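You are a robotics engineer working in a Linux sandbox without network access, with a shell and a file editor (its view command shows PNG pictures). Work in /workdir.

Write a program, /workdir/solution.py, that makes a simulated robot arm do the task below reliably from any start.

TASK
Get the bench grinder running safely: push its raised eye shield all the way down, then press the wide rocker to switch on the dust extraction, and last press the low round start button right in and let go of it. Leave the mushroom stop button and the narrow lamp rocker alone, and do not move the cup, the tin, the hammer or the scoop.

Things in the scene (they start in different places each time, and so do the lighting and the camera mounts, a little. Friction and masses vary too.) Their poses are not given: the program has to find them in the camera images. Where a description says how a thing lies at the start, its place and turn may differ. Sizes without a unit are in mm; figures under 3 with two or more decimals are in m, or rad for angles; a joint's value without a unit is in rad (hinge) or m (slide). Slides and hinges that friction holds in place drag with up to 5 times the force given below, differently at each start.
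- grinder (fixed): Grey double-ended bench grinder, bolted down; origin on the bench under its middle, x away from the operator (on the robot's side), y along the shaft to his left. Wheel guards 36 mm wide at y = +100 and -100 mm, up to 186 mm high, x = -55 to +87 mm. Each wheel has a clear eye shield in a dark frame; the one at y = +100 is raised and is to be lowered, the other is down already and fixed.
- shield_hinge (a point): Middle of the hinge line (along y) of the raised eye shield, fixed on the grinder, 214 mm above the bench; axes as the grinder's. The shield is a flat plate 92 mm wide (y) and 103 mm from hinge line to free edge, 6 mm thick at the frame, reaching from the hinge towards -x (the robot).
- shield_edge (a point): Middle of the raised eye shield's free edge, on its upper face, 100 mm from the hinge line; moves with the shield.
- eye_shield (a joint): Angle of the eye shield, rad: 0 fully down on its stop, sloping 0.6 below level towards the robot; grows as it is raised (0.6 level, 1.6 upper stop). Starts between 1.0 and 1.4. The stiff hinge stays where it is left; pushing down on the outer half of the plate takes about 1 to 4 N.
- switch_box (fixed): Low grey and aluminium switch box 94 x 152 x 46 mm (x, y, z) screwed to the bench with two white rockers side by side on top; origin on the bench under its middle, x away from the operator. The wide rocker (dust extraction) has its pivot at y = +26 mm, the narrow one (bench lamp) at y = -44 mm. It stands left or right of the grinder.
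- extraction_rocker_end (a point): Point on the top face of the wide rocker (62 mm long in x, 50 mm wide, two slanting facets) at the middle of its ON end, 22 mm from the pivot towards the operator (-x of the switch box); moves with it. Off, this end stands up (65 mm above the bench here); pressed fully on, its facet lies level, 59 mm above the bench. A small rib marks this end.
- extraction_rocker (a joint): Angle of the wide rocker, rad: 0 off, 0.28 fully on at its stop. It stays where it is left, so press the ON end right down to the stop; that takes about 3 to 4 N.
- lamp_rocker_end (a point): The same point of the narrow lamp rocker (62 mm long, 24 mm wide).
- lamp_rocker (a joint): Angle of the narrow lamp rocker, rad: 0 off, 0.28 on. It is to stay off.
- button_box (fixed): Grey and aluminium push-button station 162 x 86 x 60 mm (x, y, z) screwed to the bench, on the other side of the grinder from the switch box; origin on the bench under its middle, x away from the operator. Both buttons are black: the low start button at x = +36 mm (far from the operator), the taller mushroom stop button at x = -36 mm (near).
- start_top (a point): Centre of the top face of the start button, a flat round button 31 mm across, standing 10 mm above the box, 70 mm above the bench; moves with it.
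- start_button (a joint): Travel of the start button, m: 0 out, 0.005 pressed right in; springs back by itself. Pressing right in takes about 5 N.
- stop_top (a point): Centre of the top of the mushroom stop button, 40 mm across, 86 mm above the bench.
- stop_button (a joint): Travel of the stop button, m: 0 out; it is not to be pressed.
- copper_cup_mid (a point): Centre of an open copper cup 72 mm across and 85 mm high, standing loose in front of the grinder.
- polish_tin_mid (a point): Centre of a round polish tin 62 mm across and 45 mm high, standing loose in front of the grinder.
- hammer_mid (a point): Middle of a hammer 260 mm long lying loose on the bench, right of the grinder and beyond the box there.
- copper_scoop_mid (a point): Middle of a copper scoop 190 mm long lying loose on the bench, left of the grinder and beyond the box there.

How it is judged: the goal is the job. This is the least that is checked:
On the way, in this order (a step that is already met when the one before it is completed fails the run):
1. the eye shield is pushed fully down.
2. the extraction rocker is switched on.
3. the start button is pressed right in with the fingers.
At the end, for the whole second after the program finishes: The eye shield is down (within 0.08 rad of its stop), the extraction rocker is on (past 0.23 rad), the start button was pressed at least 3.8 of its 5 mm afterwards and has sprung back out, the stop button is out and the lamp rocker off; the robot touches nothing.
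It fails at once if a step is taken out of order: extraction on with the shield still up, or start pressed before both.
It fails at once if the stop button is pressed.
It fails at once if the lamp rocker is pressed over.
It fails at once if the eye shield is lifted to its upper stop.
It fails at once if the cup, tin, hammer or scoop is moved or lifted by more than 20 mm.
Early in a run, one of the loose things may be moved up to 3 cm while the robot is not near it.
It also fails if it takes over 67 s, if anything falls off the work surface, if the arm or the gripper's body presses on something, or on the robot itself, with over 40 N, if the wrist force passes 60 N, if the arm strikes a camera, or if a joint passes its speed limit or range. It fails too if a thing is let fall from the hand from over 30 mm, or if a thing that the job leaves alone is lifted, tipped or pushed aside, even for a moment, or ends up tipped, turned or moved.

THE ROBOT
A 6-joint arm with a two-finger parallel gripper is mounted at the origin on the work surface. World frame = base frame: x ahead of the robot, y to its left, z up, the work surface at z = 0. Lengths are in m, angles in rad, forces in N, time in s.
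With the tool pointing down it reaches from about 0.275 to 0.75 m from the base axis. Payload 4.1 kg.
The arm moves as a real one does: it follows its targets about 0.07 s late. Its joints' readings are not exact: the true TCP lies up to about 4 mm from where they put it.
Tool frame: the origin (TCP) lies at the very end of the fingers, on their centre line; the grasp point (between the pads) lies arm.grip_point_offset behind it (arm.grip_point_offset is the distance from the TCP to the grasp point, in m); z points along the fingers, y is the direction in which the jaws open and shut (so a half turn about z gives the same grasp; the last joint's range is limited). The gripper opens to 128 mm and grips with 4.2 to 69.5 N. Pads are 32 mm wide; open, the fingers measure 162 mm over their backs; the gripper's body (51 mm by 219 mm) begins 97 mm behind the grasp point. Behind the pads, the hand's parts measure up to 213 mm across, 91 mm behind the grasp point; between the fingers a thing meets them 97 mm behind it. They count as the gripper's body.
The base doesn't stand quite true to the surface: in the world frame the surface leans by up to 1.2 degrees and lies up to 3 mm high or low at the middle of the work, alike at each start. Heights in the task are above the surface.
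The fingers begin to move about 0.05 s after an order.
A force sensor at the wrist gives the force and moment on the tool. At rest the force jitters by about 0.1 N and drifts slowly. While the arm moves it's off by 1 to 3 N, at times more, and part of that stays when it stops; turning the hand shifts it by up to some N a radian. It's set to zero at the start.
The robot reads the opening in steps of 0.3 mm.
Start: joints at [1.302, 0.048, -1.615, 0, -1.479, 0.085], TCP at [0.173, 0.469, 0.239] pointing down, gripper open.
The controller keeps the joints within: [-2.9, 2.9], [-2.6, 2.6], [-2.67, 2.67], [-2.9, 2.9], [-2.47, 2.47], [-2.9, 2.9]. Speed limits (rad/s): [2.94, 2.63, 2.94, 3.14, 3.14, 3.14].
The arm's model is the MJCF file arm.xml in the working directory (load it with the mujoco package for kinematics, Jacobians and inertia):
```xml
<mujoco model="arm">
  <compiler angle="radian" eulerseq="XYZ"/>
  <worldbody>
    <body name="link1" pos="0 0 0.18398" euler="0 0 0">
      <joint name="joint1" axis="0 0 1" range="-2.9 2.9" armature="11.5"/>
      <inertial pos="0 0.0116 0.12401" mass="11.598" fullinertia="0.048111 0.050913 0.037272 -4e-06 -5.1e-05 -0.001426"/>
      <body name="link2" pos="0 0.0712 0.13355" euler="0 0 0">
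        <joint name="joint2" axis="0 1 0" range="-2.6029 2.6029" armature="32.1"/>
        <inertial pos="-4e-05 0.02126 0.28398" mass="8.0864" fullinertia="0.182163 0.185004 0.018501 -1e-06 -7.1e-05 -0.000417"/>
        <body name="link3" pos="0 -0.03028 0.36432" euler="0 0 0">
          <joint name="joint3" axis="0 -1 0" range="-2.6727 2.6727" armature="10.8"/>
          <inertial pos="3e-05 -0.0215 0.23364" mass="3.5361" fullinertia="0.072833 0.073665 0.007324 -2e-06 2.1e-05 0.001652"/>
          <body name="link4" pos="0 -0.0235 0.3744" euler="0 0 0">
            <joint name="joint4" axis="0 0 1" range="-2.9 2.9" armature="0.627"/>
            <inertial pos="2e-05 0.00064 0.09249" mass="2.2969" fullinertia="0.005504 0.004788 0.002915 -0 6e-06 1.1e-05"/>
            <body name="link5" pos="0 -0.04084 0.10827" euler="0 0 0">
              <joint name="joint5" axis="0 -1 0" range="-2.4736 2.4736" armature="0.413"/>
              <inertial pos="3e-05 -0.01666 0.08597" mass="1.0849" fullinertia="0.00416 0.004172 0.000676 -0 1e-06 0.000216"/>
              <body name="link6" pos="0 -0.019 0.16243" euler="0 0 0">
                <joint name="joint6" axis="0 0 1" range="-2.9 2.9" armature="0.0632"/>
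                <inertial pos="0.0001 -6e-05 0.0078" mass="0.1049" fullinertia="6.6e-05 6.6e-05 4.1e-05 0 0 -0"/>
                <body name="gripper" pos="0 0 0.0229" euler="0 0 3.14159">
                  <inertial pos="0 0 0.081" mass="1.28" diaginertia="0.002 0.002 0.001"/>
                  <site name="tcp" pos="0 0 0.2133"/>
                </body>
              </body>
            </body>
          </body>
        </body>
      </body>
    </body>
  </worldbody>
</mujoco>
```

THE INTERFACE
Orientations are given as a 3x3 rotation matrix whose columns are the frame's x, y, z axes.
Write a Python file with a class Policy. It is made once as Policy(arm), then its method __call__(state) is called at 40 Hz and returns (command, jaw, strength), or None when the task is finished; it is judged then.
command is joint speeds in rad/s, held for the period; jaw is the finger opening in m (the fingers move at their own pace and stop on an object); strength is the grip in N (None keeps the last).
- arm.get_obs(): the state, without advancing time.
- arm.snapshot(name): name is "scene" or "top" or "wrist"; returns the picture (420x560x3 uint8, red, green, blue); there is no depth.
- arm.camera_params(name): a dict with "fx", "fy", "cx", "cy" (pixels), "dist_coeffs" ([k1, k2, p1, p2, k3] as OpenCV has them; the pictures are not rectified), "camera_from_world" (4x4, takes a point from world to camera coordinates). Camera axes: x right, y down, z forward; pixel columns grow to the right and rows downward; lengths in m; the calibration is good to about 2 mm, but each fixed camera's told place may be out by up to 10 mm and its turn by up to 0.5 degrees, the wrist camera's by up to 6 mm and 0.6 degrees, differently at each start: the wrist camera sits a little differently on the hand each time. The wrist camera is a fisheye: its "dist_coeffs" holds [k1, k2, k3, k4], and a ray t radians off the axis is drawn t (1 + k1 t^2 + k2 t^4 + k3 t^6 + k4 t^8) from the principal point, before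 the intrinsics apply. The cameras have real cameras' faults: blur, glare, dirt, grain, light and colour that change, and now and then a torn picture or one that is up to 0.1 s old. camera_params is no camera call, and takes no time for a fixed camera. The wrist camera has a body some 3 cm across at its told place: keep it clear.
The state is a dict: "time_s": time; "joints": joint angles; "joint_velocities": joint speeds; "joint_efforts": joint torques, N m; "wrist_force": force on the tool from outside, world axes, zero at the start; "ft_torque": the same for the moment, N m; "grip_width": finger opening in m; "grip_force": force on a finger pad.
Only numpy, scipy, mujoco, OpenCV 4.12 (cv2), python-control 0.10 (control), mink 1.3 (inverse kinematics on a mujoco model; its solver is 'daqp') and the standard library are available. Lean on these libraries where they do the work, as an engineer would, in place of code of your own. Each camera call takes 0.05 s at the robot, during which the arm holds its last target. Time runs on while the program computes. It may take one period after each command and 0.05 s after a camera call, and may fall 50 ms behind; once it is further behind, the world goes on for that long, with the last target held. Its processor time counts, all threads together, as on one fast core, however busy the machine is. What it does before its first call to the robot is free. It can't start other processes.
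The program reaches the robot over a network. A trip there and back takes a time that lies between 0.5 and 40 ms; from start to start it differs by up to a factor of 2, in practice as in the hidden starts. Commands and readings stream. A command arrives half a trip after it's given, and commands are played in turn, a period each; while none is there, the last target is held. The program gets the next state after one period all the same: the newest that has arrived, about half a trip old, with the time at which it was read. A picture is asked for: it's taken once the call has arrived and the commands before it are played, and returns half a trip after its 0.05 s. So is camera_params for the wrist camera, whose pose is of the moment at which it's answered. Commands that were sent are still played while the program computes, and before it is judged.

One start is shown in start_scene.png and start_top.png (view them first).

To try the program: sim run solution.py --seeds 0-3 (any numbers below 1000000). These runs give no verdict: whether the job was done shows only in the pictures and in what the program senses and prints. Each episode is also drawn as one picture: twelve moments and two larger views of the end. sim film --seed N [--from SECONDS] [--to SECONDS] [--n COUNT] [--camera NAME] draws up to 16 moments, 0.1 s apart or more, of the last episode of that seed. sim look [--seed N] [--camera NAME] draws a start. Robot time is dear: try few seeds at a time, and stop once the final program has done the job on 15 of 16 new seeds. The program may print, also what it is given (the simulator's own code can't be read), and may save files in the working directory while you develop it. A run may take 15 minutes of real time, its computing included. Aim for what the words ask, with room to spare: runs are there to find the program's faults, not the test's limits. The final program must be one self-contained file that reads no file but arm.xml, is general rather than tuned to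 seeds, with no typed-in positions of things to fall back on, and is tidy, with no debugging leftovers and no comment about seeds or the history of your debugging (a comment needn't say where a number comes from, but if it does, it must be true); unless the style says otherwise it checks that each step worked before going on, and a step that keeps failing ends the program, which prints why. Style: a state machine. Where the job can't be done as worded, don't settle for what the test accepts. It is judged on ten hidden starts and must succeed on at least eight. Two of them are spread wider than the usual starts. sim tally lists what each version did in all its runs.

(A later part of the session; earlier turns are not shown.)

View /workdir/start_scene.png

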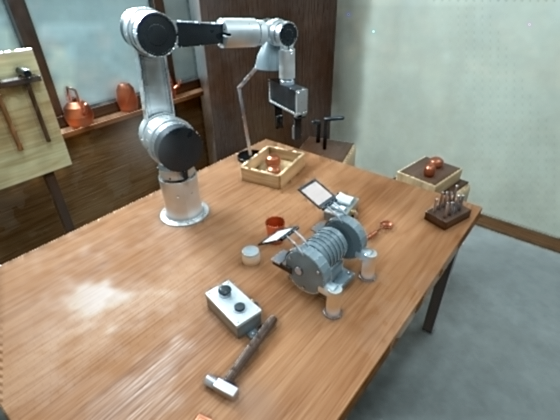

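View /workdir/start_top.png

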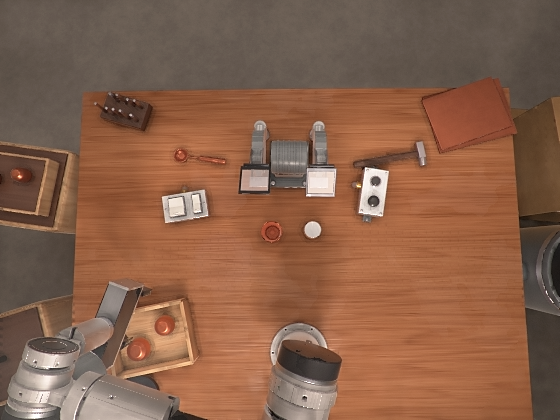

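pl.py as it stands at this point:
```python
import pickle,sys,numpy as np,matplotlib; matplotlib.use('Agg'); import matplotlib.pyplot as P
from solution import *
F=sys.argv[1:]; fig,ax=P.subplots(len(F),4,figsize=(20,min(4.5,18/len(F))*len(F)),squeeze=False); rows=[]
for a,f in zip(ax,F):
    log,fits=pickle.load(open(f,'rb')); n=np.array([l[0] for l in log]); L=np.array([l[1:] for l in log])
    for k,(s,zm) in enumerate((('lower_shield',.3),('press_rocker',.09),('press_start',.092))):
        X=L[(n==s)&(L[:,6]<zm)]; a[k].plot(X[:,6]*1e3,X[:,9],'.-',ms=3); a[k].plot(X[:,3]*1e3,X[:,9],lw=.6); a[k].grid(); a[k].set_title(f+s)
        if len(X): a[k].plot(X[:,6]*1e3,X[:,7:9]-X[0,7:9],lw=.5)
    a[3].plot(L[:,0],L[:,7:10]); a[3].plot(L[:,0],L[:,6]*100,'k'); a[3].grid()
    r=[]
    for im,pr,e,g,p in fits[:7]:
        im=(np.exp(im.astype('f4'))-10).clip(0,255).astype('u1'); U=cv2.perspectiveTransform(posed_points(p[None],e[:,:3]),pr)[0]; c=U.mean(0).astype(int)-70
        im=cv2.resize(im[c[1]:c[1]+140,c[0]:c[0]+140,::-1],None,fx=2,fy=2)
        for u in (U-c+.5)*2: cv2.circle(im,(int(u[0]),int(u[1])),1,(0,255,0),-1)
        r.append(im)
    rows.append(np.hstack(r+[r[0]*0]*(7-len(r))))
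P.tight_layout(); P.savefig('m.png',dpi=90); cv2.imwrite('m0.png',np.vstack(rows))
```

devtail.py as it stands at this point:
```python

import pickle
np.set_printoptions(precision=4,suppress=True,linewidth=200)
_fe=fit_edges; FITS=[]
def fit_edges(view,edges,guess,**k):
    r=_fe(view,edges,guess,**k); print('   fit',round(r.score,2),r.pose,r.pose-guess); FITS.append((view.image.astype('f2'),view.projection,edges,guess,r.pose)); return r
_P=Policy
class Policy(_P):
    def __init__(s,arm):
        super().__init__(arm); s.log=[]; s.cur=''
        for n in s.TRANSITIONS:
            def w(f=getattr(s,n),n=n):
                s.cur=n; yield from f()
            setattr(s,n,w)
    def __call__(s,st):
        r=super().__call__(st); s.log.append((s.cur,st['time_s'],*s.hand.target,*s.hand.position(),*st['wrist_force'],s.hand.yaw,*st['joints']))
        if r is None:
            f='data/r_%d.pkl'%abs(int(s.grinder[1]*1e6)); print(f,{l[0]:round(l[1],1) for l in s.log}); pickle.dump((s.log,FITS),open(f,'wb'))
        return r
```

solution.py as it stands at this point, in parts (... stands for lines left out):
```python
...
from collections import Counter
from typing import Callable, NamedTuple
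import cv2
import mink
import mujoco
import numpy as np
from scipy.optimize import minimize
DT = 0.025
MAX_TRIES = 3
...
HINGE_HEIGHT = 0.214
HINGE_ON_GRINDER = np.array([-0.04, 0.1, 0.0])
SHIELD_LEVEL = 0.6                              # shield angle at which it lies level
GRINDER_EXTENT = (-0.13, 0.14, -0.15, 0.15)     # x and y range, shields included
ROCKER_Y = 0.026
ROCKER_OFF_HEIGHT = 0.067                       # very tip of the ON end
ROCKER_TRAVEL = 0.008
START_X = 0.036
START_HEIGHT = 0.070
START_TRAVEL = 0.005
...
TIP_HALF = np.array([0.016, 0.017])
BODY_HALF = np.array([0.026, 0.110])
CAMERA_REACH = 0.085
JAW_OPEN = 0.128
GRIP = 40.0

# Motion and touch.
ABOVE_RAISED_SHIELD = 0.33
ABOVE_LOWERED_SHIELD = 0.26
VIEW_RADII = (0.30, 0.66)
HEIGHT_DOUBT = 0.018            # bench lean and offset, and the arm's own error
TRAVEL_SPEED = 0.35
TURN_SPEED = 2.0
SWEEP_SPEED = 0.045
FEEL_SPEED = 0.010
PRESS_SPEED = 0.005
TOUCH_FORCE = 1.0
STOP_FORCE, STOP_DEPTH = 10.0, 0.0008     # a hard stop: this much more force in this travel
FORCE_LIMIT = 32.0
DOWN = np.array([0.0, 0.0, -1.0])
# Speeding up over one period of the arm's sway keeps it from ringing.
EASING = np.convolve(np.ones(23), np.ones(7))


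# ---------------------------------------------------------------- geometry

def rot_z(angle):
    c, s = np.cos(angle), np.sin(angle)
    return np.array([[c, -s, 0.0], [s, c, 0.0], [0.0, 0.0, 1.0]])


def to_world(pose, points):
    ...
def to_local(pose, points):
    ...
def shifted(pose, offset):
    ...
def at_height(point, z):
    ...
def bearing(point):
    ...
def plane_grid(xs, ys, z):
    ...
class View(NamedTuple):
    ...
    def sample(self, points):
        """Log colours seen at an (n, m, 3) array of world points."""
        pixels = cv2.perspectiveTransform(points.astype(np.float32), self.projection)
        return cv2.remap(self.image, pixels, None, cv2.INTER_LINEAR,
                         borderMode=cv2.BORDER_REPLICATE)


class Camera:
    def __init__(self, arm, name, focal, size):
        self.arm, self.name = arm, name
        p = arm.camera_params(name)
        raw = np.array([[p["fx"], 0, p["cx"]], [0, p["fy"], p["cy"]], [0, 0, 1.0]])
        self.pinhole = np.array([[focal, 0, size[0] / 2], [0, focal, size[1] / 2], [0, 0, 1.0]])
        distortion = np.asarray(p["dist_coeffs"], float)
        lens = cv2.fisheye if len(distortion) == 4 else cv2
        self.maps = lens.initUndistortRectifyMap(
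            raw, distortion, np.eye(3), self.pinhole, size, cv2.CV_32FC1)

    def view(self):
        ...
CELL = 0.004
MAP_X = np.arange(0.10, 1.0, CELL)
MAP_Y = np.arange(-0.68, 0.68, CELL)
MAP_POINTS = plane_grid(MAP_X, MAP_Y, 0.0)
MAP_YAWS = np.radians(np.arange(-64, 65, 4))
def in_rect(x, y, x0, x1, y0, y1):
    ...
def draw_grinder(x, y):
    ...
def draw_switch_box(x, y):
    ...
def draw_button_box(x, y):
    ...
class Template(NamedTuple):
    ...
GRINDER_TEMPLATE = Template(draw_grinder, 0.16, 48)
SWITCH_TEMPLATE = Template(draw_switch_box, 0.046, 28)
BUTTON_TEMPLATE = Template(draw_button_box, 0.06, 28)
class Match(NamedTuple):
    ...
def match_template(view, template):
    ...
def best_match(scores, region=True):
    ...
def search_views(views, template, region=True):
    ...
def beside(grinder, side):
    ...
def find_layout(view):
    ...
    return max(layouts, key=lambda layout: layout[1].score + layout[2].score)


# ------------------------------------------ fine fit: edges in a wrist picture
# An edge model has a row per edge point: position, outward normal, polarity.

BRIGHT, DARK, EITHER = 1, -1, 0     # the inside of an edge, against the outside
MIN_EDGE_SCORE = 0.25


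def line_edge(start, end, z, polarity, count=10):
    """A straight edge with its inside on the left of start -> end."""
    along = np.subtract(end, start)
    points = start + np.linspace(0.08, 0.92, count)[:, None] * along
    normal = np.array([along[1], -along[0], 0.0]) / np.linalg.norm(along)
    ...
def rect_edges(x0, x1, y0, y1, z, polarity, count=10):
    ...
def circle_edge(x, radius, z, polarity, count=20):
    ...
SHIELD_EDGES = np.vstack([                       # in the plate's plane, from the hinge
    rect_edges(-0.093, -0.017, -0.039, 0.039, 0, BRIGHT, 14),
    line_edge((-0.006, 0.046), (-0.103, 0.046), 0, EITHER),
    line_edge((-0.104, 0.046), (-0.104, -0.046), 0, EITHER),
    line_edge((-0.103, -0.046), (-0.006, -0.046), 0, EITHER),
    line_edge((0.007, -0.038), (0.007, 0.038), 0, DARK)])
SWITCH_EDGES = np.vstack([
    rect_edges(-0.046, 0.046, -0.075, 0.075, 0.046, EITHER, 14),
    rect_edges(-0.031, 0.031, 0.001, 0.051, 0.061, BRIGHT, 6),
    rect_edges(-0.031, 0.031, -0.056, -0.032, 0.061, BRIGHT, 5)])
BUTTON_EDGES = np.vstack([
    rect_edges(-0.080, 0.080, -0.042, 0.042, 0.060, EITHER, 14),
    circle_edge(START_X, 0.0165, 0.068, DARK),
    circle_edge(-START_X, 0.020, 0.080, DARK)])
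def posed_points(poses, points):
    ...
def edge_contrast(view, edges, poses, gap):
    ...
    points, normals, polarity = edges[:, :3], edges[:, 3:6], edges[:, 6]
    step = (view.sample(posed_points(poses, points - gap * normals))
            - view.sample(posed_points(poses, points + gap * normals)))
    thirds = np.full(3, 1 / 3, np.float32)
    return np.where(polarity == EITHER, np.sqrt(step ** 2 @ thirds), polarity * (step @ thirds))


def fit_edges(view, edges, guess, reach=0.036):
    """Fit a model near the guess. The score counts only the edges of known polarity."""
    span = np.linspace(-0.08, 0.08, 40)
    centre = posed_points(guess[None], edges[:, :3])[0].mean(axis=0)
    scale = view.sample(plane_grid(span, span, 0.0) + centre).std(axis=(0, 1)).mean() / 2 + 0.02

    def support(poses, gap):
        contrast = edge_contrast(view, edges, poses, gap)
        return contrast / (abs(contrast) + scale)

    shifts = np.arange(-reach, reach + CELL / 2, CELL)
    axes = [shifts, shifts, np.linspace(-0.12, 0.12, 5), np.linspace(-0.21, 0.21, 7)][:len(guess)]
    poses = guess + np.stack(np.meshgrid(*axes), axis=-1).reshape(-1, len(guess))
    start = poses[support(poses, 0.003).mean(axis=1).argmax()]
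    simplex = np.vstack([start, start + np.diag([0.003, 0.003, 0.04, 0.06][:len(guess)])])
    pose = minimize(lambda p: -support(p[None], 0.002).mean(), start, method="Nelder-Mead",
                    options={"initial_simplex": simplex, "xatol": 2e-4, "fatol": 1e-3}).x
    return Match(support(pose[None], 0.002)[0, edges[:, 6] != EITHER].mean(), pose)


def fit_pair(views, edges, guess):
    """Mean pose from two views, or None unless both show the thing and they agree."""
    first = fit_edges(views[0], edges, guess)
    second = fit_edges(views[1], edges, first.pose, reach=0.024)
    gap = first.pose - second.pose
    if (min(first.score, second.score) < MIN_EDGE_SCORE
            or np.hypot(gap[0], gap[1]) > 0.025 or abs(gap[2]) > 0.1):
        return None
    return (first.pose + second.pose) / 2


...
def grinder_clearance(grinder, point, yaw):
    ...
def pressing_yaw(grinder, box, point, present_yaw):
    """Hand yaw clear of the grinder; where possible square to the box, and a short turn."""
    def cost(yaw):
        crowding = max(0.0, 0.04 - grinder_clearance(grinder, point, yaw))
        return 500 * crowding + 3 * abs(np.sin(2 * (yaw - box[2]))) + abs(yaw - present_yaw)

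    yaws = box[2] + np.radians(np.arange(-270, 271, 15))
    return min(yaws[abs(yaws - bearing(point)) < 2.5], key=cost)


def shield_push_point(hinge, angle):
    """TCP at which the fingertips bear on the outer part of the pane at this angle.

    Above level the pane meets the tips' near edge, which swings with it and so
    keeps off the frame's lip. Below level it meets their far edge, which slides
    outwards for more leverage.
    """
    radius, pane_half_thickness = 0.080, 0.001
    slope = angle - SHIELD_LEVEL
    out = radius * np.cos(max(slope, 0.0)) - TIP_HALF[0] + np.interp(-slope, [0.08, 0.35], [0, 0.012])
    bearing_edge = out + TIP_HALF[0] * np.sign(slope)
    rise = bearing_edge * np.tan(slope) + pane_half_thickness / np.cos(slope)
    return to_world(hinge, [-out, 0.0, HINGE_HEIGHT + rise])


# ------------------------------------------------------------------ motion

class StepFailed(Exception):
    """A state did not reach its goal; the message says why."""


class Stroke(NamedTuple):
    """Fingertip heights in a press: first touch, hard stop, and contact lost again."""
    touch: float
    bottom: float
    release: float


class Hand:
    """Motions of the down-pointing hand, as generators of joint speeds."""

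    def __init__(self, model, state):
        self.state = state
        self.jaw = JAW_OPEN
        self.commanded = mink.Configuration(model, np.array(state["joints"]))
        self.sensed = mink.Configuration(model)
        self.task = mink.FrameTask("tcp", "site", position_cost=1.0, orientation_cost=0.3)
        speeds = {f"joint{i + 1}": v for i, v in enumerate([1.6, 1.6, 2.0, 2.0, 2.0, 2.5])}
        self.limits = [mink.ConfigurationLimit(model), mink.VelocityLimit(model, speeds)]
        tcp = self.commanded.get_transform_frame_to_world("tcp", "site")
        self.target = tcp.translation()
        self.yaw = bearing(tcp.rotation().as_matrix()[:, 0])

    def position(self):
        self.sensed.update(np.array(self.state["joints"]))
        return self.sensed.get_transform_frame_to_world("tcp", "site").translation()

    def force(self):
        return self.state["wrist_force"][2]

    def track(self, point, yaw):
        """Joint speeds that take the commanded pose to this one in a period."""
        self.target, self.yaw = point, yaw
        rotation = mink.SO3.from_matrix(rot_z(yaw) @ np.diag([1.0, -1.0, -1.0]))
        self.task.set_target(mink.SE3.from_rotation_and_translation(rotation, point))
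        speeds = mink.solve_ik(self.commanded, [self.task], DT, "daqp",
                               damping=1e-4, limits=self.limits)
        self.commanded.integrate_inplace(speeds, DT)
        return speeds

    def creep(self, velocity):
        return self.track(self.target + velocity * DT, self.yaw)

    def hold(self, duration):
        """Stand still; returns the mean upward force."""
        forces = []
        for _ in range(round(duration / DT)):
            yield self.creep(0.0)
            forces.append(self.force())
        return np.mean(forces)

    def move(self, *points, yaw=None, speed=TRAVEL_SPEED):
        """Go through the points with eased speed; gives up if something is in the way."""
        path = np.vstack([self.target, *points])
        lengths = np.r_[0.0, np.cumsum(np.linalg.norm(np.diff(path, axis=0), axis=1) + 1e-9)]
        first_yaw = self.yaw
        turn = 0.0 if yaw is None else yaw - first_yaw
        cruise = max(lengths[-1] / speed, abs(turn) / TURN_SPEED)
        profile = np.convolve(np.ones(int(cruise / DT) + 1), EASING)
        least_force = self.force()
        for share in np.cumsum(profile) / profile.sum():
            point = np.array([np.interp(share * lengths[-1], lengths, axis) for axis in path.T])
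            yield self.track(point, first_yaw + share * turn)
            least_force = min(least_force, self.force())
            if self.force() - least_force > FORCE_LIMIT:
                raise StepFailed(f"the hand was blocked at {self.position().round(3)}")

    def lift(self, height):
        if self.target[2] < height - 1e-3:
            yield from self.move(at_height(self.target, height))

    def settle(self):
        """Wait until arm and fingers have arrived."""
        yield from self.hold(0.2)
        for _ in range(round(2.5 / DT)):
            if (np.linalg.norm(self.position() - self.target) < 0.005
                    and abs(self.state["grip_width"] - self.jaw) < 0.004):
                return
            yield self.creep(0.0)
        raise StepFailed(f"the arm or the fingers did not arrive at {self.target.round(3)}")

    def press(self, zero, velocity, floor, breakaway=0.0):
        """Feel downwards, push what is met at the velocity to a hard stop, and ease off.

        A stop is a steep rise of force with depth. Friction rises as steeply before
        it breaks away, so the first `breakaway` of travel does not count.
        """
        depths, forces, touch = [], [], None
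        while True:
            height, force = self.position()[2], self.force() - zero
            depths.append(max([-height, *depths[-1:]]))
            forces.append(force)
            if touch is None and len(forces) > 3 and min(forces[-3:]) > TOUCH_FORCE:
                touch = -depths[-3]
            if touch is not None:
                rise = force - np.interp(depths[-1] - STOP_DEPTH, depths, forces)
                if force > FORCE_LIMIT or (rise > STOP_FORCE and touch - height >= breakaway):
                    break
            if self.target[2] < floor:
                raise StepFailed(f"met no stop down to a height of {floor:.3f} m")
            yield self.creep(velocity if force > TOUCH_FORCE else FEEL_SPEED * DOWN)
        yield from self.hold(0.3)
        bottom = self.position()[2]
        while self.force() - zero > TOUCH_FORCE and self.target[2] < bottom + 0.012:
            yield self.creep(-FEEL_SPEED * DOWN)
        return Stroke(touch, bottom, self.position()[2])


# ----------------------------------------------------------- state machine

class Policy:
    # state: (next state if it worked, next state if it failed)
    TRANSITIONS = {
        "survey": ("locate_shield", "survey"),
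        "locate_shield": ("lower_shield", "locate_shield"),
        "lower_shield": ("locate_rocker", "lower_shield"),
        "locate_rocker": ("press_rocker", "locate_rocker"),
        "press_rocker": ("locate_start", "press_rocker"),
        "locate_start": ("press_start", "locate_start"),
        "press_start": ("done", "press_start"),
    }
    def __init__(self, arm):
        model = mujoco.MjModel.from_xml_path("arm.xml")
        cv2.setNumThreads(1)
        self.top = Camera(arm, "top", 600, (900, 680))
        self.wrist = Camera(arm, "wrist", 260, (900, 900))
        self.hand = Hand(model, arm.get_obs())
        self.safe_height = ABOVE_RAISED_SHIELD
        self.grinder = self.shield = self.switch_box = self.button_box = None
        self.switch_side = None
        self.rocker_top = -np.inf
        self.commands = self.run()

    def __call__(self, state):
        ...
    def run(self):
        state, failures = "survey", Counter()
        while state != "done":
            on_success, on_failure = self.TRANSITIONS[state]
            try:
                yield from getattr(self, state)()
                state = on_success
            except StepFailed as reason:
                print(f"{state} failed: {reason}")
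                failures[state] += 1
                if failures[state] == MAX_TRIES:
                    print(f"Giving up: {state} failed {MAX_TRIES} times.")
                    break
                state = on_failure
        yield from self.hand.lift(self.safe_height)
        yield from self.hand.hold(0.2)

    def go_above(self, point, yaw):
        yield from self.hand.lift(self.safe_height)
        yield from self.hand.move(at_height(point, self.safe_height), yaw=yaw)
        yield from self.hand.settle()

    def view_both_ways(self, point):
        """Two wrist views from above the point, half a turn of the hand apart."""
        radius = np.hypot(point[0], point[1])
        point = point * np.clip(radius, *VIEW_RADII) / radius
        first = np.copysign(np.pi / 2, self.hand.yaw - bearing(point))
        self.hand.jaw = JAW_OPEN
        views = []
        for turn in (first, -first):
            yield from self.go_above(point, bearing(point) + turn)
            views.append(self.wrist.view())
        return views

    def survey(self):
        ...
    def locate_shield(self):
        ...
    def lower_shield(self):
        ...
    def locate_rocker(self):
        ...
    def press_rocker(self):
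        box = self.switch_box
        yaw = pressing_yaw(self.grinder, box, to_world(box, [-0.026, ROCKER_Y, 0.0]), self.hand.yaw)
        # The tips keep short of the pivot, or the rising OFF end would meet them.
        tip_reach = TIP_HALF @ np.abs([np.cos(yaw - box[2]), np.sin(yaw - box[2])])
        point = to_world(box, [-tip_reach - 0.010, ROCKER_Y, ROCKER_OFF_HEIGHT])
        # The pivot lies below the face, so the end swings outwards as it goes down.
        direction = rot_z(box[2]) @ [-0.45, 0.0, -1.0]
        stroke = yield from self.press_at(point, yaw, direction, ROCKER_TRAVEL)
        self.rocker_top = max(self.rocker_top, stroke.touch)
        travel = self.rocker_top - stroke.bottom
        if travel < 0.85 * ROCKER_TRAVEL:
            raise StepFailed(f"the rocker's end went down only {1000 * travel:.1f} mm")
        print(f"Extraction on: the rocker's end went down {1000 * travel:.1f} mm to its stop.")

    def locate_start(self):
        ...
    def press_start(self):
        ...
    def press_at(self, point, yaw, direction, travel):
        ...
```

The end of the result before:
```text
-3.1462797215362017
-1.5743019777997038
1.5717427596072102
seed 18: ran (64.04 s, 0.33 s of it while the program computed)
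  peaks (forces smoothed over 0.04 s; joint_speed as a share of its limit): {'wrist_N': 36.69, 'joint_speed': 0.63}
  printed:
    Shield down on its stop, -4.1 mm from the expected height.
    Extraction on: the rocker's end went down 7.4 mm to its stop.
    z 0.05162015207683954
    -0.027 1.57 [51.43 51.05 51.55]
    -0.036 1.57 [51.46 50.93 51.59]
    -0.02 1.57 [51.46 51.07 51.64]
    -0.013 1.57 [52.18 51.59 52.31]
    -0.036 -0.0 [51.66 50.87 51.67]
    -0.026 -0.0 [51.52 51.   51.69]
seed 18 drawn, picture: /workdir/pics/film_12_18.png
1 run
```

```bash
cd /workdir; python - <<'E'
s=open('solution.py').read()
def rep(a,b):
    global s
    assert s.count(a)==1,a; s=s.replace(a,b)
rep('''        """Two wrist views from above the point, half a turn of the hand apart."""
        radius = np.hypot(point[0], point[1])
        point = point * np.clip(radius, *VIEW_RADII) / radius
''','''        """Two wrist views from above the point, half a turn of the hand apart.

        Later tries look from a little aside, to get past glare or dirt on the lens.
        """
        radius = np.hypot(point[0], point[1])
        aside = VIEW_SHIFTS[self.failures[self.state]]
        point = point * np.clip(radius + aside, *VIEW_RADII) / radius
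''')
rep('''        self.hand.jaw = JAW_OPEN
        views''','''        yield from self.hand.lift(self.safe_height)
        self.hand.jaw = JAW_OPEN
        views''')
rep("VIEW_RADII = (0.30, 0.66)\n","VIEW_RADII = (0.30, 0.68)\nVIEW_SHIFTS = (0.0, -0.05, 0.05)\n")
i=s.index('        state, failures ='); j=s.index('        yield from self.hand.lift',i)
s=s[:i]+'''        while self.state != "done":
            on_success = self.NEXT_STATE[self.state]
            try:
                yield from getattr(self, self.state)()
                self.state = on_success
            except StepFailed as reason:
                print(f"{self.state} failed: {reason}")
                self.failures[self.state] += 1
                if self.failures[self.state] == MAX_TRIES:
                    print(f"Giving up: {self.state} failed {MAX_TRIES} times.")
                    break
'''.replace("            on_success = self.NEXT_STATE[self.state]\n","").replace("on_success","self.NEXT_STATE[self.state]")+s[j:]
i=s.index('    # state: (next'); j=s.index('    def __init__',i)
s=s[:i]+'''    """Each state is a method that yields joint speeds; one that fails is tried again."""

    NEXT_STATE = {
        "survey": "locate_shield",
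        "locate_shield": "lower_shield",
        "lower_shield": "locate_rocker",
        "locate_rocker": "press_rocker",
        "press_rocker": "locate_start",
        "locate_start": "press_start",
        "press_start": "done",
    }

'''+s[j:]
rep("        self.commands = self","        self.state, self.failures = \"survey\", Counter()\n        self.commands = self")
rep("self.rocker_top - stroke.bottom","self.rocker_top - stroke.release")
rep("0.85 * ROCKER","0.7 * ROCKER")
rep("end went down only","end stayed down only")
rep("end went down {1000 * travel:.1f} mm to its stop.","end met its stop and stayed {1000 * travel:.1f} mm down.")
rep('''    return min(yaws[abs(yaws - bearing(point)) < 2.5], key=cost)''','''    yaw = min(yaws[abs(yaws - bearing(point)) < 2.5], key=cost)
    if grinder_clearance(grinder, point, yaw) < 0.003:
        raise StepFailed("there is no room for the hand beside the grinder")
    return yaw''')
blk='''class StepFailed(Exception):
    """A state did not reach its goal; the message says why."""


'''
rep(blk,''); rep('# ---------------------------------------------------------------- geometry',blk+'# ---------------------------------------------------------------- geometry')
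open('solution.py','w').write(s)
E
sed -i 's/s.TRANSITIONS/s.NEXT_STATE/' devtail.py
cat > fp.py <<'E'
from solution import *
import pickle,sys
np.set_printoptions(precision=3,suppress=True,linewidth=200); rng=np.random.default_rng(0)
for f in sys.argv[1:]:
    _,F=pickle.load(open(f,'rb')); V=[View(x[0].astype('f4'),x[1]) for x in F]; g=shifted(F[0][4],-HINGE_ON_GRINDER); side=np.sign(F[2][4][1]-g[1])
    print(search_views(V[:2],GRINDER_TEMPLATE)-g, *[search_views(V[a:a+2],t,beside(g,sd))-F[k][4] for k,t,sd in((2,SWITCH_TEMPLATE,side),(4,BUTTON_TEMPLATE,-side)) for a in (0,k)])
    for k in (0,2,4):
        e,p=F[k][2],F[k][4]; sc=[]
        for _ in range(16):
            a=rng.uniform(0,6.3); q=p.copy(); q[:2]+=rng.uniform(.045,.14)*np.array([np.cos(a),np.sin(a)]); r=fit_edges(V[k],e,q)
            if np.linalg.norm((r.pose-p)[:2])>.006: sc.append(min(r.score,fit_edges(V[k+1],e,r.pose,.024).score))
        print('  ',k,np.sort(sc)[-4:],'true',np.array([fit_edges(V[k+i],e,p).score for i in (0,1)]),'other box',k and round(fit_edges(V[6-k],e,F[6-k][4]+[0,0,1.57]).score,2))
E
cat solution.py devtail.py > dev.py; sim run dev.py --seeds 12,24,58,51 | tee out.txt; python pl.py $(grep -o 'data/r_[0-9]*.pkl' out.txt); python fp.py data/r_{98290,13101,68866}.pkl $(grep -o 'data/r_[0-9]*.pkl' out.txt)
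```

View /workdir/m.png

View /workdir/m0.png

```text
seed 12: ran (43.94 s, 0.51 s of it while the program computed)
  peaks (forces smoothed over 0.04 s; joint_speed as a share of its limit): {'wrist_N': 23.91, 'joint_speed': 0.63}
  printed:
       fit 0.73 [ 0.5121  0.1859 -0.1858  1.1524] [-0.0136 -0.0002  0.0236 -0.0476]
       fit 0.74 [ 0.5161  0.1825 -0.1898  1.2015] [ 0.0041 -0.0034 -0.004   0.0491]
    Shield down on its stop, -3.1 mm from the expected height.
       fit 0.63 [ 0.4042 -0.2412 -0.329 ] [-0.0038 -0.0052  0.0201]
       fit 0.71 [ 0.406  -0.2465 -0.3324] [ 0.0018 -0.0052 -0.0034]
    Extraction on: the rocker's end met its stop and stayed 6.9 mm down.
       fit 0.67 [0.3711 0.3024 0.0025] [-0.0009 -0.0096  0.0025]
       fit 0.67 [0.365  0.303  0.0017] [-0.0061  0.0006 -0.0008]
    Start pressed to its stop and let go: felt going in 5.0 mm and coming out 5.1 mm.
    data/r_78519.pkl {'survey': 0.1, 'locate_shield': 6.1, 'lower_shield': 14.7, 'locate_rocker': 20.4, 'press_rocker': 27.5, 'locate_start': 33.8, 'press_start': 42.6}
seed 24: ran (45.16 s, 0.38 s of it while the program computed)
  peaks (forces smoothed over 0.04 s; joint_speed as a share of its limit): {'wrist_N': 29.2, 'joint_speed': 0.63}
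  printed:
       fit 0.78 [ 0.6672  0.0116 -0.3384  1.0738] [ 0.0026 -0.0081  0.0107 -0.1262]
       fit 0.81 [ 0.6786 -0.0019 -0.3346  1.1161] [ 0.0114 -0.0135  0.0037  0.0424]
    Shield down on its stop, -3.0 mm from the expected height.
       fit 0.31 [ 0.4499 -0.293  -0.6724] [ 0.0059 -0.005   0.0258]
       fit 0.55 [ 0.453  -0.3114 -0.6757] [ 0.0031 -0.0185 -0.0033]
    Extraction on: the rocker's end met its stop and stayed 7.0 mm down.
       fit 0.73 [ 0.6422  0.2413 -0.416 ] [ 0.0142 -0.0147  0.0029]
       fit 0.7 [ 0.6245  0.2507 -0.4164] [-0.0177  0.0094 -0.0004]
    Start pressed to its stop and let go: felt going in 5.3 mm and coming out 5.4 mm.
    data/r_102781.pkl {'survey': 0.1, 'locate_shield': 6.8, 'lower_shield': 15.3, 'locate_rocker': 20.8, 'press_rocker': 28.0, 'locate_start': 34.4, 'press_start': 43.9}
seed 58: ran (44.12 s, 0.38 s of it while the program computed)
  peaks (forces smoothed over 0.04 s; joint_speed as a share of its limit): {'wrist_N': 22.84, 'joint_speed': 0.63}
  printed:
       fit 0.72 [ 0.6188  0.1825 -0.3232  1.205 ] [-0.0099  0.0069  0.0259  0.005 ]
       fit 0.64 [ 0.6255  0.1771 -0.2962  1.2451] [ 0.0068 -0.0054  0.027   0.0401]
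    Shield down on its stop, -4.5 mm from the expected height.
       fit 0.46 [ 0.5407  0.3092 -0.4576] [ 0.0007  0.0012 -0.0387]
       fit 0.67 [ 0.531   0.315  -0.4536] [-0.0097  0.0058  0.004 ]
    Extraction on: the rocker's end met its stop and stayed 8.1 mm down.
       fit 0.68 [ 0.4157 -0.205  -0.358 ] [-0.0083  0.011  -0.009 ]
       fit 0.62 [ 0.4159 -0.2131 -0.3558] [ 0.0002 -0.0081  0.0022]
    Start pressed to its stop and let go: felt going in 4.8 mm and coming out 5.0 mm.
    data/r_72369.pkl {'survey': 0.1, 'locate_shield': 6.4, 'lower_shield': 15.0, 'locate_rocker': 19.9, 'press_rocker': 28.1, 'locate_start': 34.6, 'press_start': 42.8}
seed 51: ran (44.74 s, 0.47 s of it while the program computed)
  peaks (forces smoothed over 0.04 s; joint_speed as a share of its limit): {'wrist_N': 22.12, 'joint_speed': 0.78}
  printed:
       fit 0.75 [0.6175 0.1557 0.3158 1.3782] [ 0.0013 -0.0046 -0.0333  0.1782]
       fit 0.75 [0.6268 0.1483 0.3579 1.3619] [ 0.0093 -0.0074  0.0421 -0.0163]
    Shield down on its stop, -4.0 mm from the expected height.
       fit 0.7 [0.3886 0.2414 0.6613] [ 0.0046 -0.0146  0.0329]
       fit 0.63 [0.3752 0.2454 0.6672] [-0.0134  0.004   0.0059]
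    Extraction on: the rocker's end met its stop and stayed 7.0 mm down.
       fit 0.68 [ 0.6181 -0.2747  0.7091] [-0.0019 -0.0027  0.011 ]
       fit 0.69 [ 0.6214 -0.2868  0.712 ] [ 0.0033 -0.0121  0.0029]
    Start pressed to its stop and let go: felt going in 5.0 mm and coming out 5.2 mm.
    data/r_70840.pkl {'survey': 0.1, 'locate_shield': 6.4, 'lower_shield': 15.6, 'locate_rocker': 20.7, 'press_rocker': 28.1, 'locate_start': 34.6, 'press_start': 43.4}
seed 12 drawn, picture: /workdir/pics/film_16_12.png
seed 24 drawn, picture: /workdir/pics/film_16_24.png
seed 51 drawn, picture: /workdir/pics/film_16_51.png
seed 58 drawn, picture: /workdir/pics/film_16_58.png
4 run
[-0.007  0.005  0.04 ] [0.001 0.004 0.006] [0.005 0.004 0.006] [ 0.001 -0.005 -0.028] [ 0.001 -0.001 -0.028]
   0 [0.285 0.287 0.295 0.298] true [0.785 0.769] other box 0
   2 [0.177 0.192 0.207 0.416] true [0.602 0.621] other box 0.17
   4 [0.151 0.155 0.163 0.222] true [0.689 0.726] other box 0.09
[-0.004  0.004 -0.014] [ 0.229 -0.253  0.415] [ 0.005  0.007 -0.004] [ 0.006 -0.004 -0.   ] [-0.002  0.    -0.   ]
   0 [0.262 0.321 0.322 0.329] true [0.725 0.761] other box 0
   2 [0.284 0.284 0.291 0.408] true [0.671 0.69 ] other box 0.3
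   4 [0.177 0.183 0.215 0.228] true [0.571 0.634] other box 0.09
[-0.009  0.001 -0.063] [ 0.005 -0.005  0.025] [ 0.001 -0.005  0.025] [-0.002  0.006 -0.021] [ 0.002  0.006 -0.021]
   0 [0.318 0.359 0.381 0.509] true [0.758 0.749] other box 0
   2 [0.247 0.258 0.291 0.529] true [0.723 0.695] other box 0.22
   4 [0.215 0.219 0.22  0.224] true [0.706 0.687] other box 0.16
[ 0.011 -0.004  0.046] [-0.    -0.007 -0.02 ] [-0.     0.001 -0.02 ] [-0.007  0.002 -0.003] [-0.007  0.002 -0.003]
   0 [0.263 0.283 0.345 0.347] true [0.735 0.736] other box 0
   2 [0.213 0.396 0.432 0.435] true [0.633 0.712] other box 0.14
   4 [0.193 0.241 0.25  0.299] true [0.67  0.675] other box 0.19
[ 0.004 -0.012  0.059] [ 0.006 -0.019 -0.026] [ 0.002 -0.019 -0.026] [-0.018  0.007 -0.003] [ 0.002 -0.001 -0.003]
   0 [0.289 0.304 0.307 0.309] true [0.752 0.813] other box 0
   2 [0.096 0.1   0.105 0.119] true [0.302 0.552] other box 0.14
   4 [0.143 0.15  0.169 0.21 ] true [0.722 0.705] other box 0.09
[ 0.027 -0.011  0.044] [-0.009  0.007  0.039] [-0.013  0.007 -0.031] [ 0.004 -0.011  0.009] [ 0.    -0.007  0.009]
   0 [0.264 0.265 0.267 0.267] true [0.716 0.642] other box 0
   2 [0.173 0.176 0.232 0.323] true [0.46  0.673] other box 0.2
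   4 [0.178 0.188 0.206 0.206] true [0.692 0.616] other box 0.08
[ 0.005 -0.009  0.033] [-0.013  0.007  0.037] [-0.001 -0.001 -0.033] [ 0.006 -0.005 -0.011] [ 0.002 -0.013 -0.011]
   0 [0.24  0.241 0.253 0.256] true [0.75  0.753] other box 0
   2 [0.187 0.225 0.238 0.246] true [0.702 0.634] other box 0.31
   4 [0.201 0.202 0.259 0.339] true [0.678 0.69 ] other box 0.07
```

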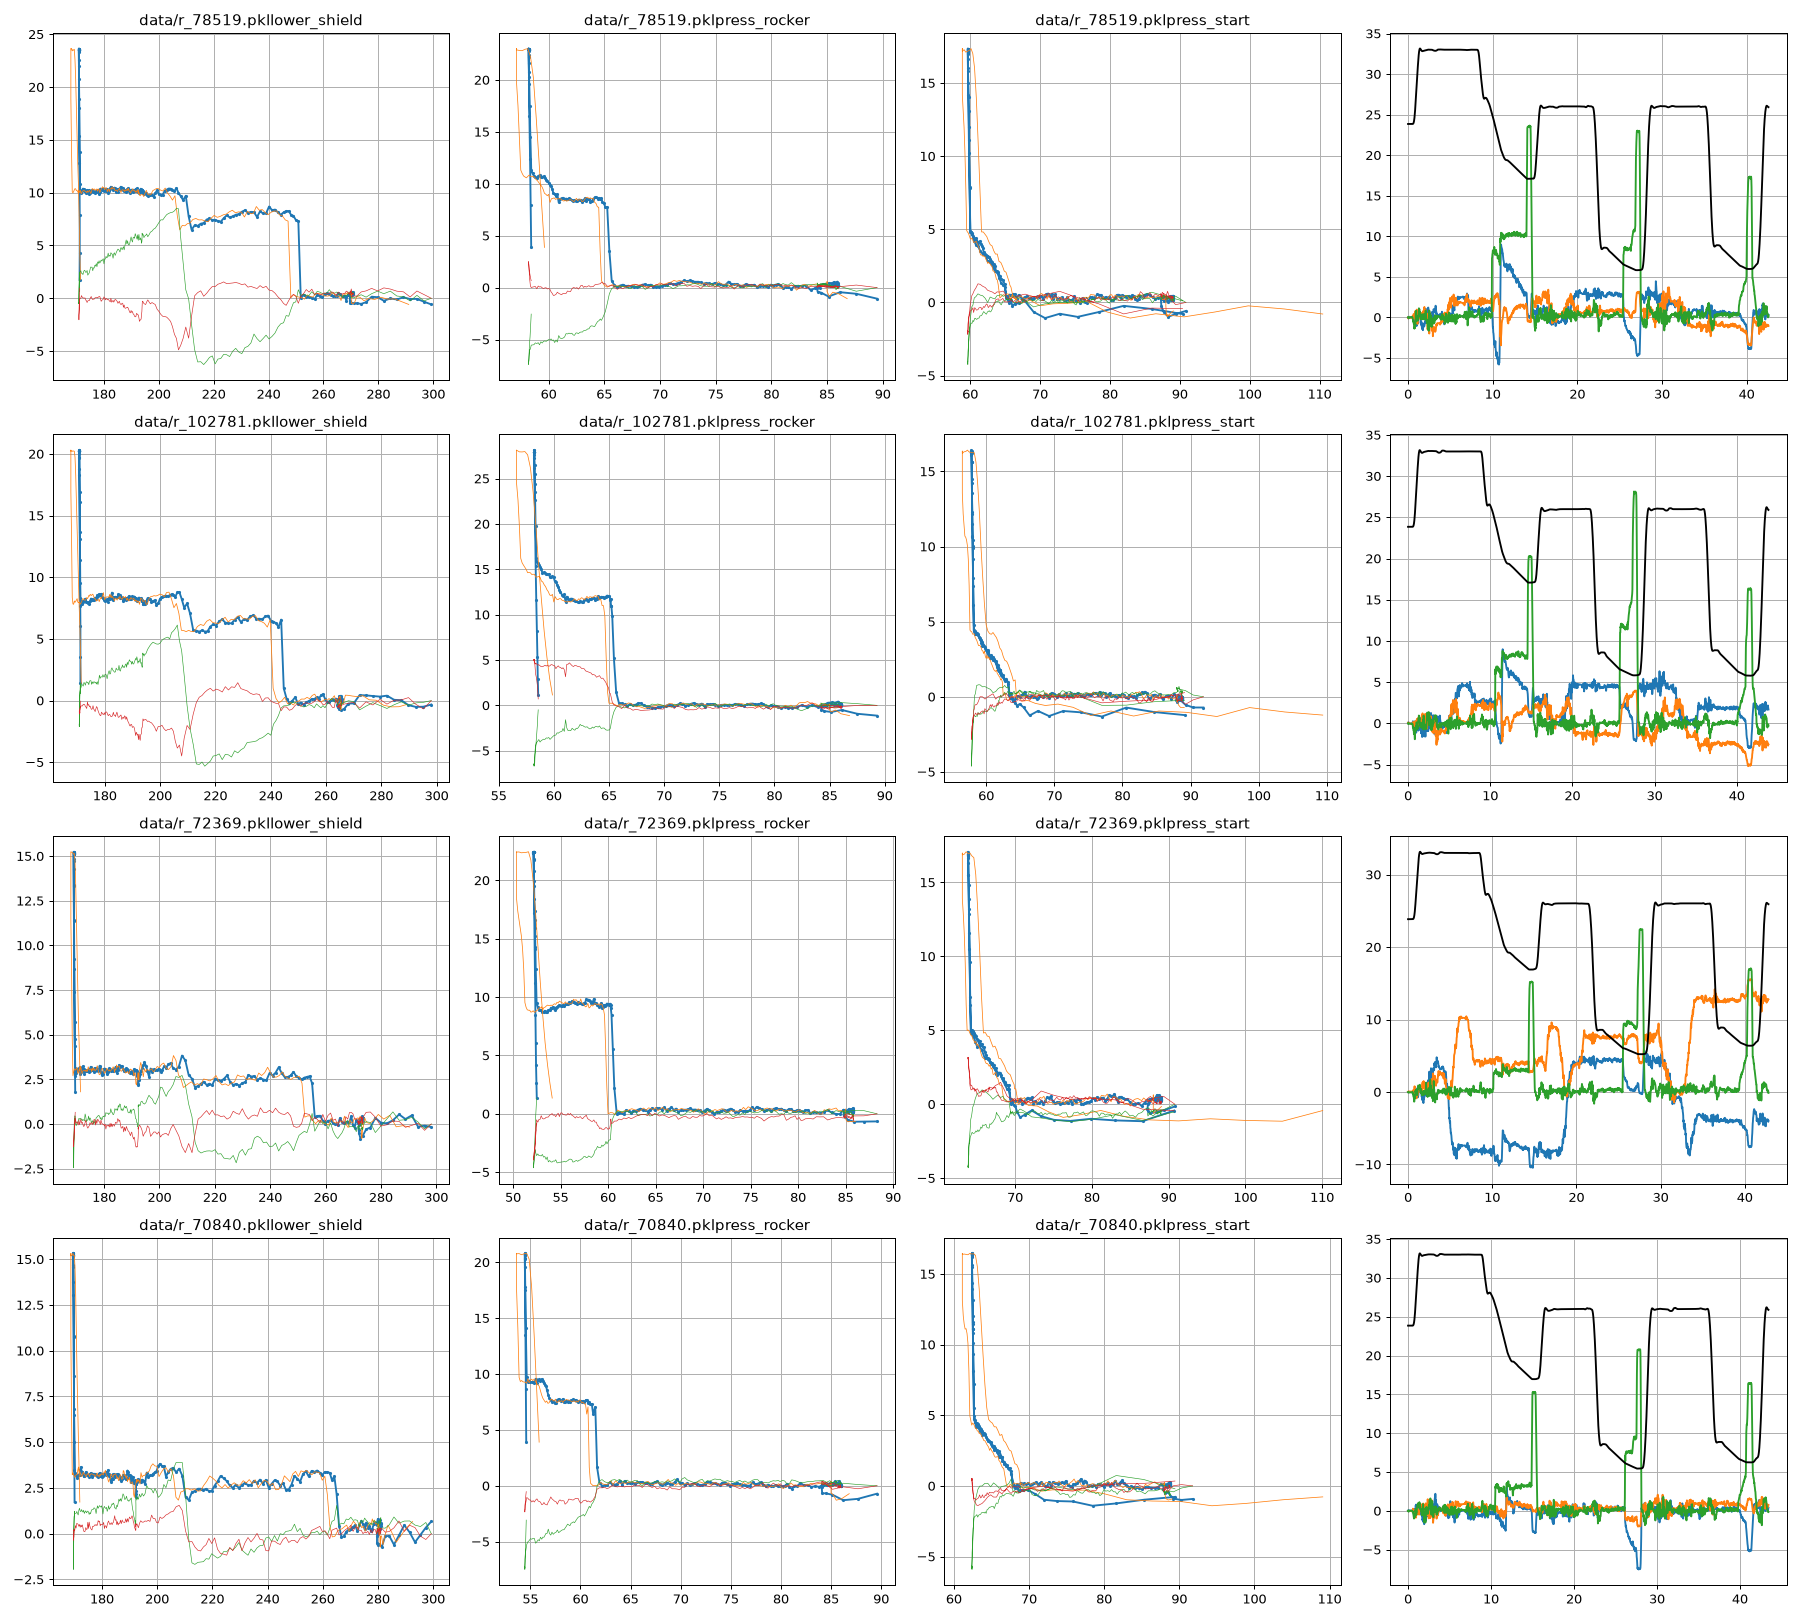

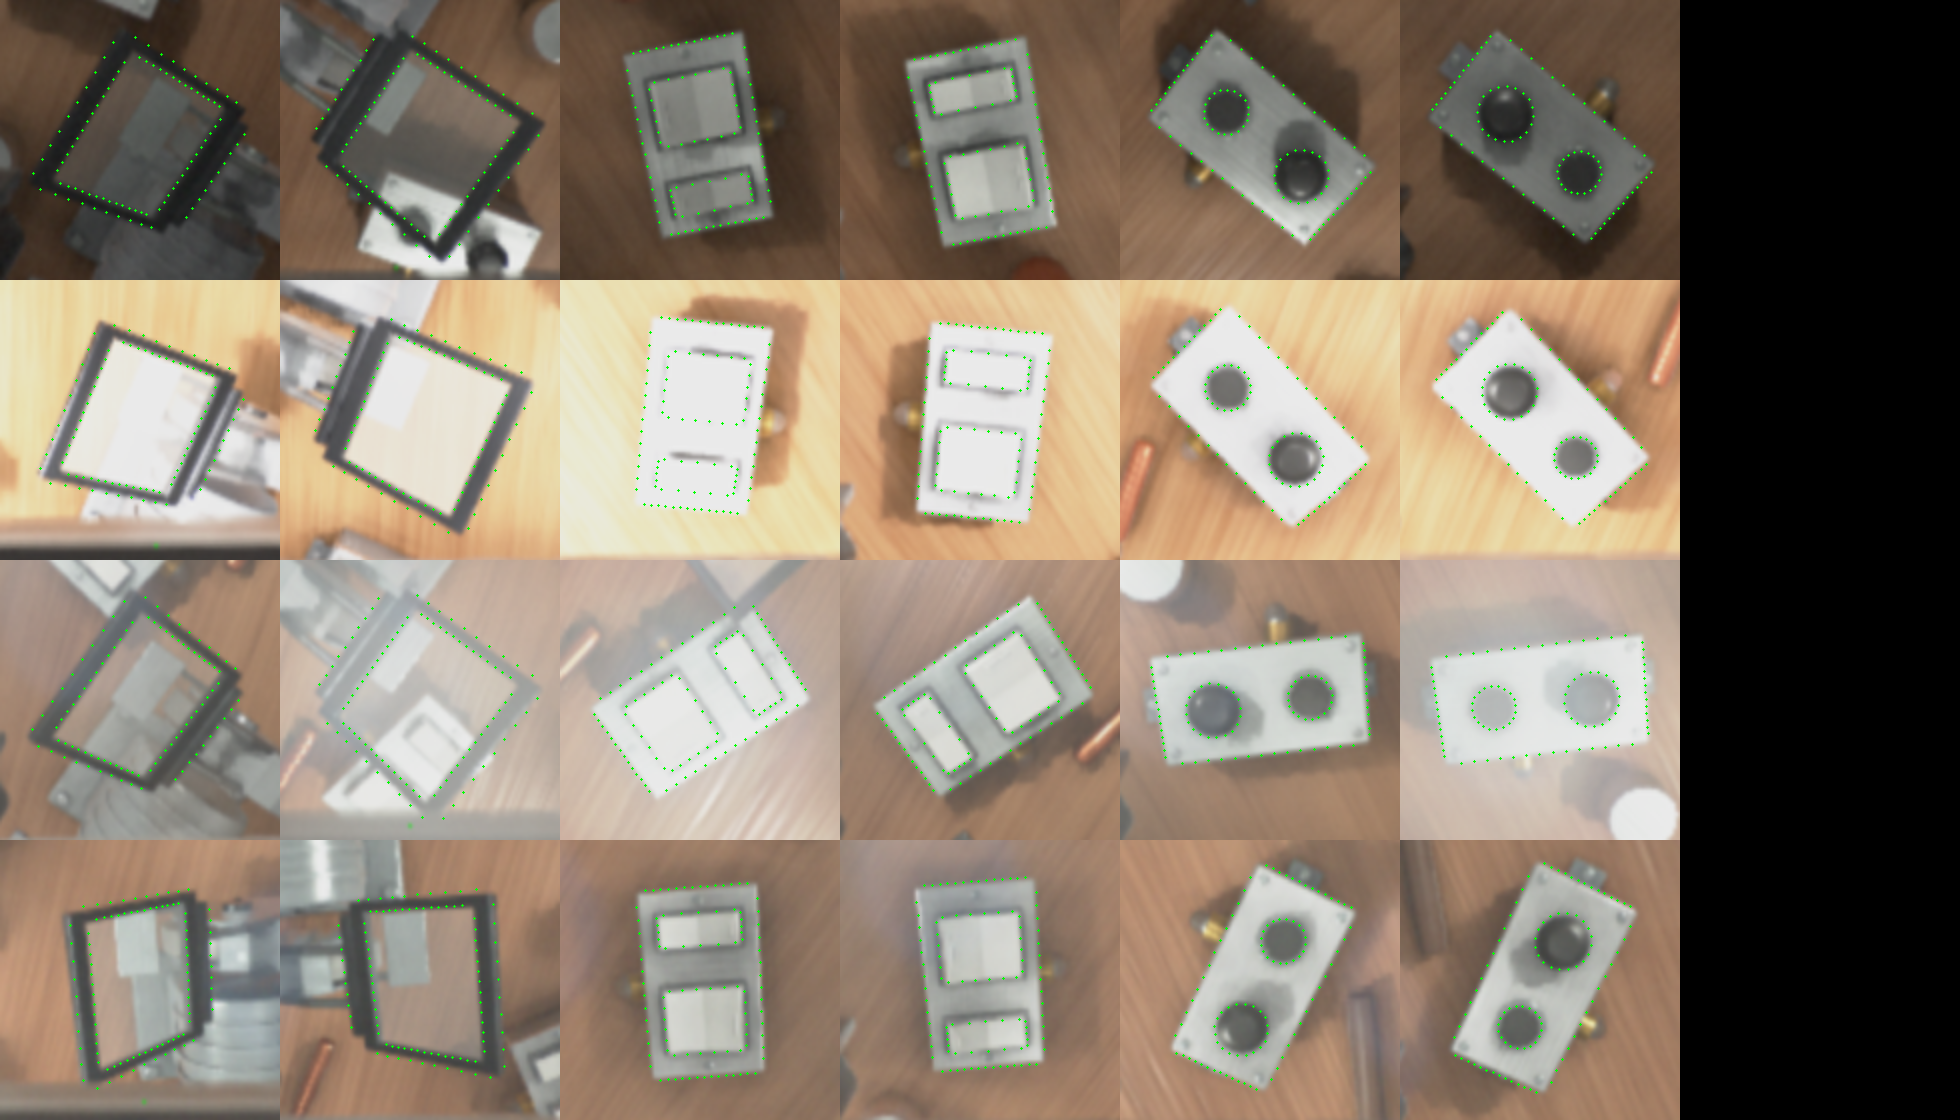

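```bash
cd /workdir; python - <<'E'
s=open('solution.py').read()
def rep(a,b):
    global s
    assert s.count(a)==1,a; s=s.replace(a,b)
rep('''def fit_edges(view, edges, guess, reach=0.036):
    """Fit a model near the guess. The score counts only the edges of known polarity."""''','''def fit_edges(view, edges, guess):
    """Fit a model near the guess, by a grid search and then a local one."""''')
rep("np.arange(-reach, reach + CELL / 2, CELL)","np.arange(-FIT_REACH, FIT_REACH + CELL / 2, CELL)")
rep('''    pose = minimize(lambda p: -support(p[None], 0.002).mean(), start, method="Nelder-Mead",
                    options={"initial_simplex": simplex, "xatol": 2e-4, "fatol": 1e-3}).x
    return Match(support(pose[None], 0.002)[0, edges[:, 6] != EITHER].mean(), pose)''','''    best = minimize(lambda p: -support(p[None], 0.002).mean(), start, method="Nelder-Mead",
                    options={"initial_simplex": simplex, "xatol": 2e-4, "fatol": 1e-3})
    return Match(-best.fun, best.x)''')
rep('''    second = fit_edges(views[1], edges, first.pose, reach=0.024)
''','''    second = fit_edges(views[1], edges, first.pose)
    first = max(first, fit_edges(views[0], edges, second.pose), key=lambda match: match.score)
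''')
rep("> 0.025 or","> 0.032 or")
rep("MIN_EDGE_SCORE = 0.25\n","MIN_EDGE_SCORE = 0.42\nFIT_REACH = 0.036\n")
open('solution.py','w').write(s)
E
cat > fp.py <<'E'
from solution import *
import solution,pickle,sys
np.set_printoptions(precision=3,suppress=True,linewidth=200); rng=np.random.default_rng(0)
for f in sys.argv[1:]:
    _,F=pickle.load(open(f,'rb')); V=[View(x[0].astype('f4'),x[1]) for x in F]
    for k in (0,2,4):
        e,p=F[k][2],(F[k][4]+F[k+1][4])/2; sc=[];n=[0,0]
        for _ in range(16):
            a=rng.uniform(0,6.3); q=p.copy(); q[:2]+=rng.uniform(.04,.14)*np.array([np.cos(a),np.sin(a)]); r=fit_pair(V[k:k+2],e,q)
            if r is None: n[0]+=1
            elif np.linalg.norm((r-p)[:2])>.003: sc.append((np.linalg.norm((r-p)[:2]),*[fit_edges(V[k+i],e,r).score for i in (0,1)]))
            else: n[1]+=1
        print(k,'rej/ok',n,'wrong',np.array(sc).ravel(),'true',np.array([fit_edges(V[k+i],e,p).score for i in (0,1)]),'other box',k and [round(fit_edges(V[6-k+i],e,F[6-k][4]+[0,0,1.57]).score,2) for i in (0,1)])
E
python fp.py data/r_{98290,13101,68866,78519,102781,72369,70840}.pkl
```

```text
0 rej/ok [9, 7] wrong [] true [0.772 0.729] other box 0
2 rej/ok [10, 6] wrong [] true [0.654 0.677] other box [np.float64(0.3), np.float64(0.31)]
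4 rej/ok [14, 2] wrong [] true [0.701 0.726] other box [np.float64(0.27), np.float64(0.31)]
0 rej/ok [10, 6] wrong [] true [0.705 0.731] other box 0
2 rej/ok [11, 5] wrong [] true [0.628 0.646] other box [np.float64(0.24), np.float64(0.26)]
4 rej/ok [13, 3] wrong [] true [0.621 0.678] other box [np.float64(0.27), np.float64(0.27)]
0 rej/ok [9, 7] wrong [] true [0.767 0.739] other box 0
2 rej/ok [14, 2] wrong [] true [0.68  0.674] other box [np.float64(0.34), np.float64(0.31)]
4 rej/ok [12, 4] wrong [] true [0.697 0.706] other box [np.float64(0.33), np.float64(0.33)]
0 rej/ok [12, 4] wrong [] true [0.719 0.728] other box 0
2 rej/ok [10, 6] wrong [] true [0.673 0.707] other box [np.float64(0.3), np.float64(0.32)]
4 rej/ok [6, 10] wrong [] true [0.694 0.686] other box [np.float64(0.29), np.float64(0.31)]
0 rej/ok [11, 5] wrong [] true [0.693 0.776] other box 0
2 rej/ok [16, 0] wrong [] true [0.489 0.637] other box [np.float64(0.28), np.float64(0.27)]
4 rej/ok [12, 4] wrong [] true [0.699 0.687] other box [np.float64(0.28), np.float64(0.28)]
0 rej/ok [16, 0] wrong [] true [0.714 0.606] other box 0
2 rej/ok [11, 5] wrong [] true [0.545 0.682] other box [np.float64(0.29), np.float64(0.24)]
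4 rej/ok [10, 6] wrong [] true [0.698 0.64 ] other box [np.float64(0.26), np.float64(0.29)]
0 rej/ok [10, 4] wrong [0.006 0.726 0.721 0.006 0.726 0.72 ] true [0.723 0.719] other box 0
2 rej/ok [12, 4] wrong [] true [0.706 0.657] other box [np.float64(0.32), np.float64(0.27)]
4 rej/ok [10, 6] wrong [] true [0.699 0.7  ] other box [np.float64(0.31), np.float64(0.33)]
```

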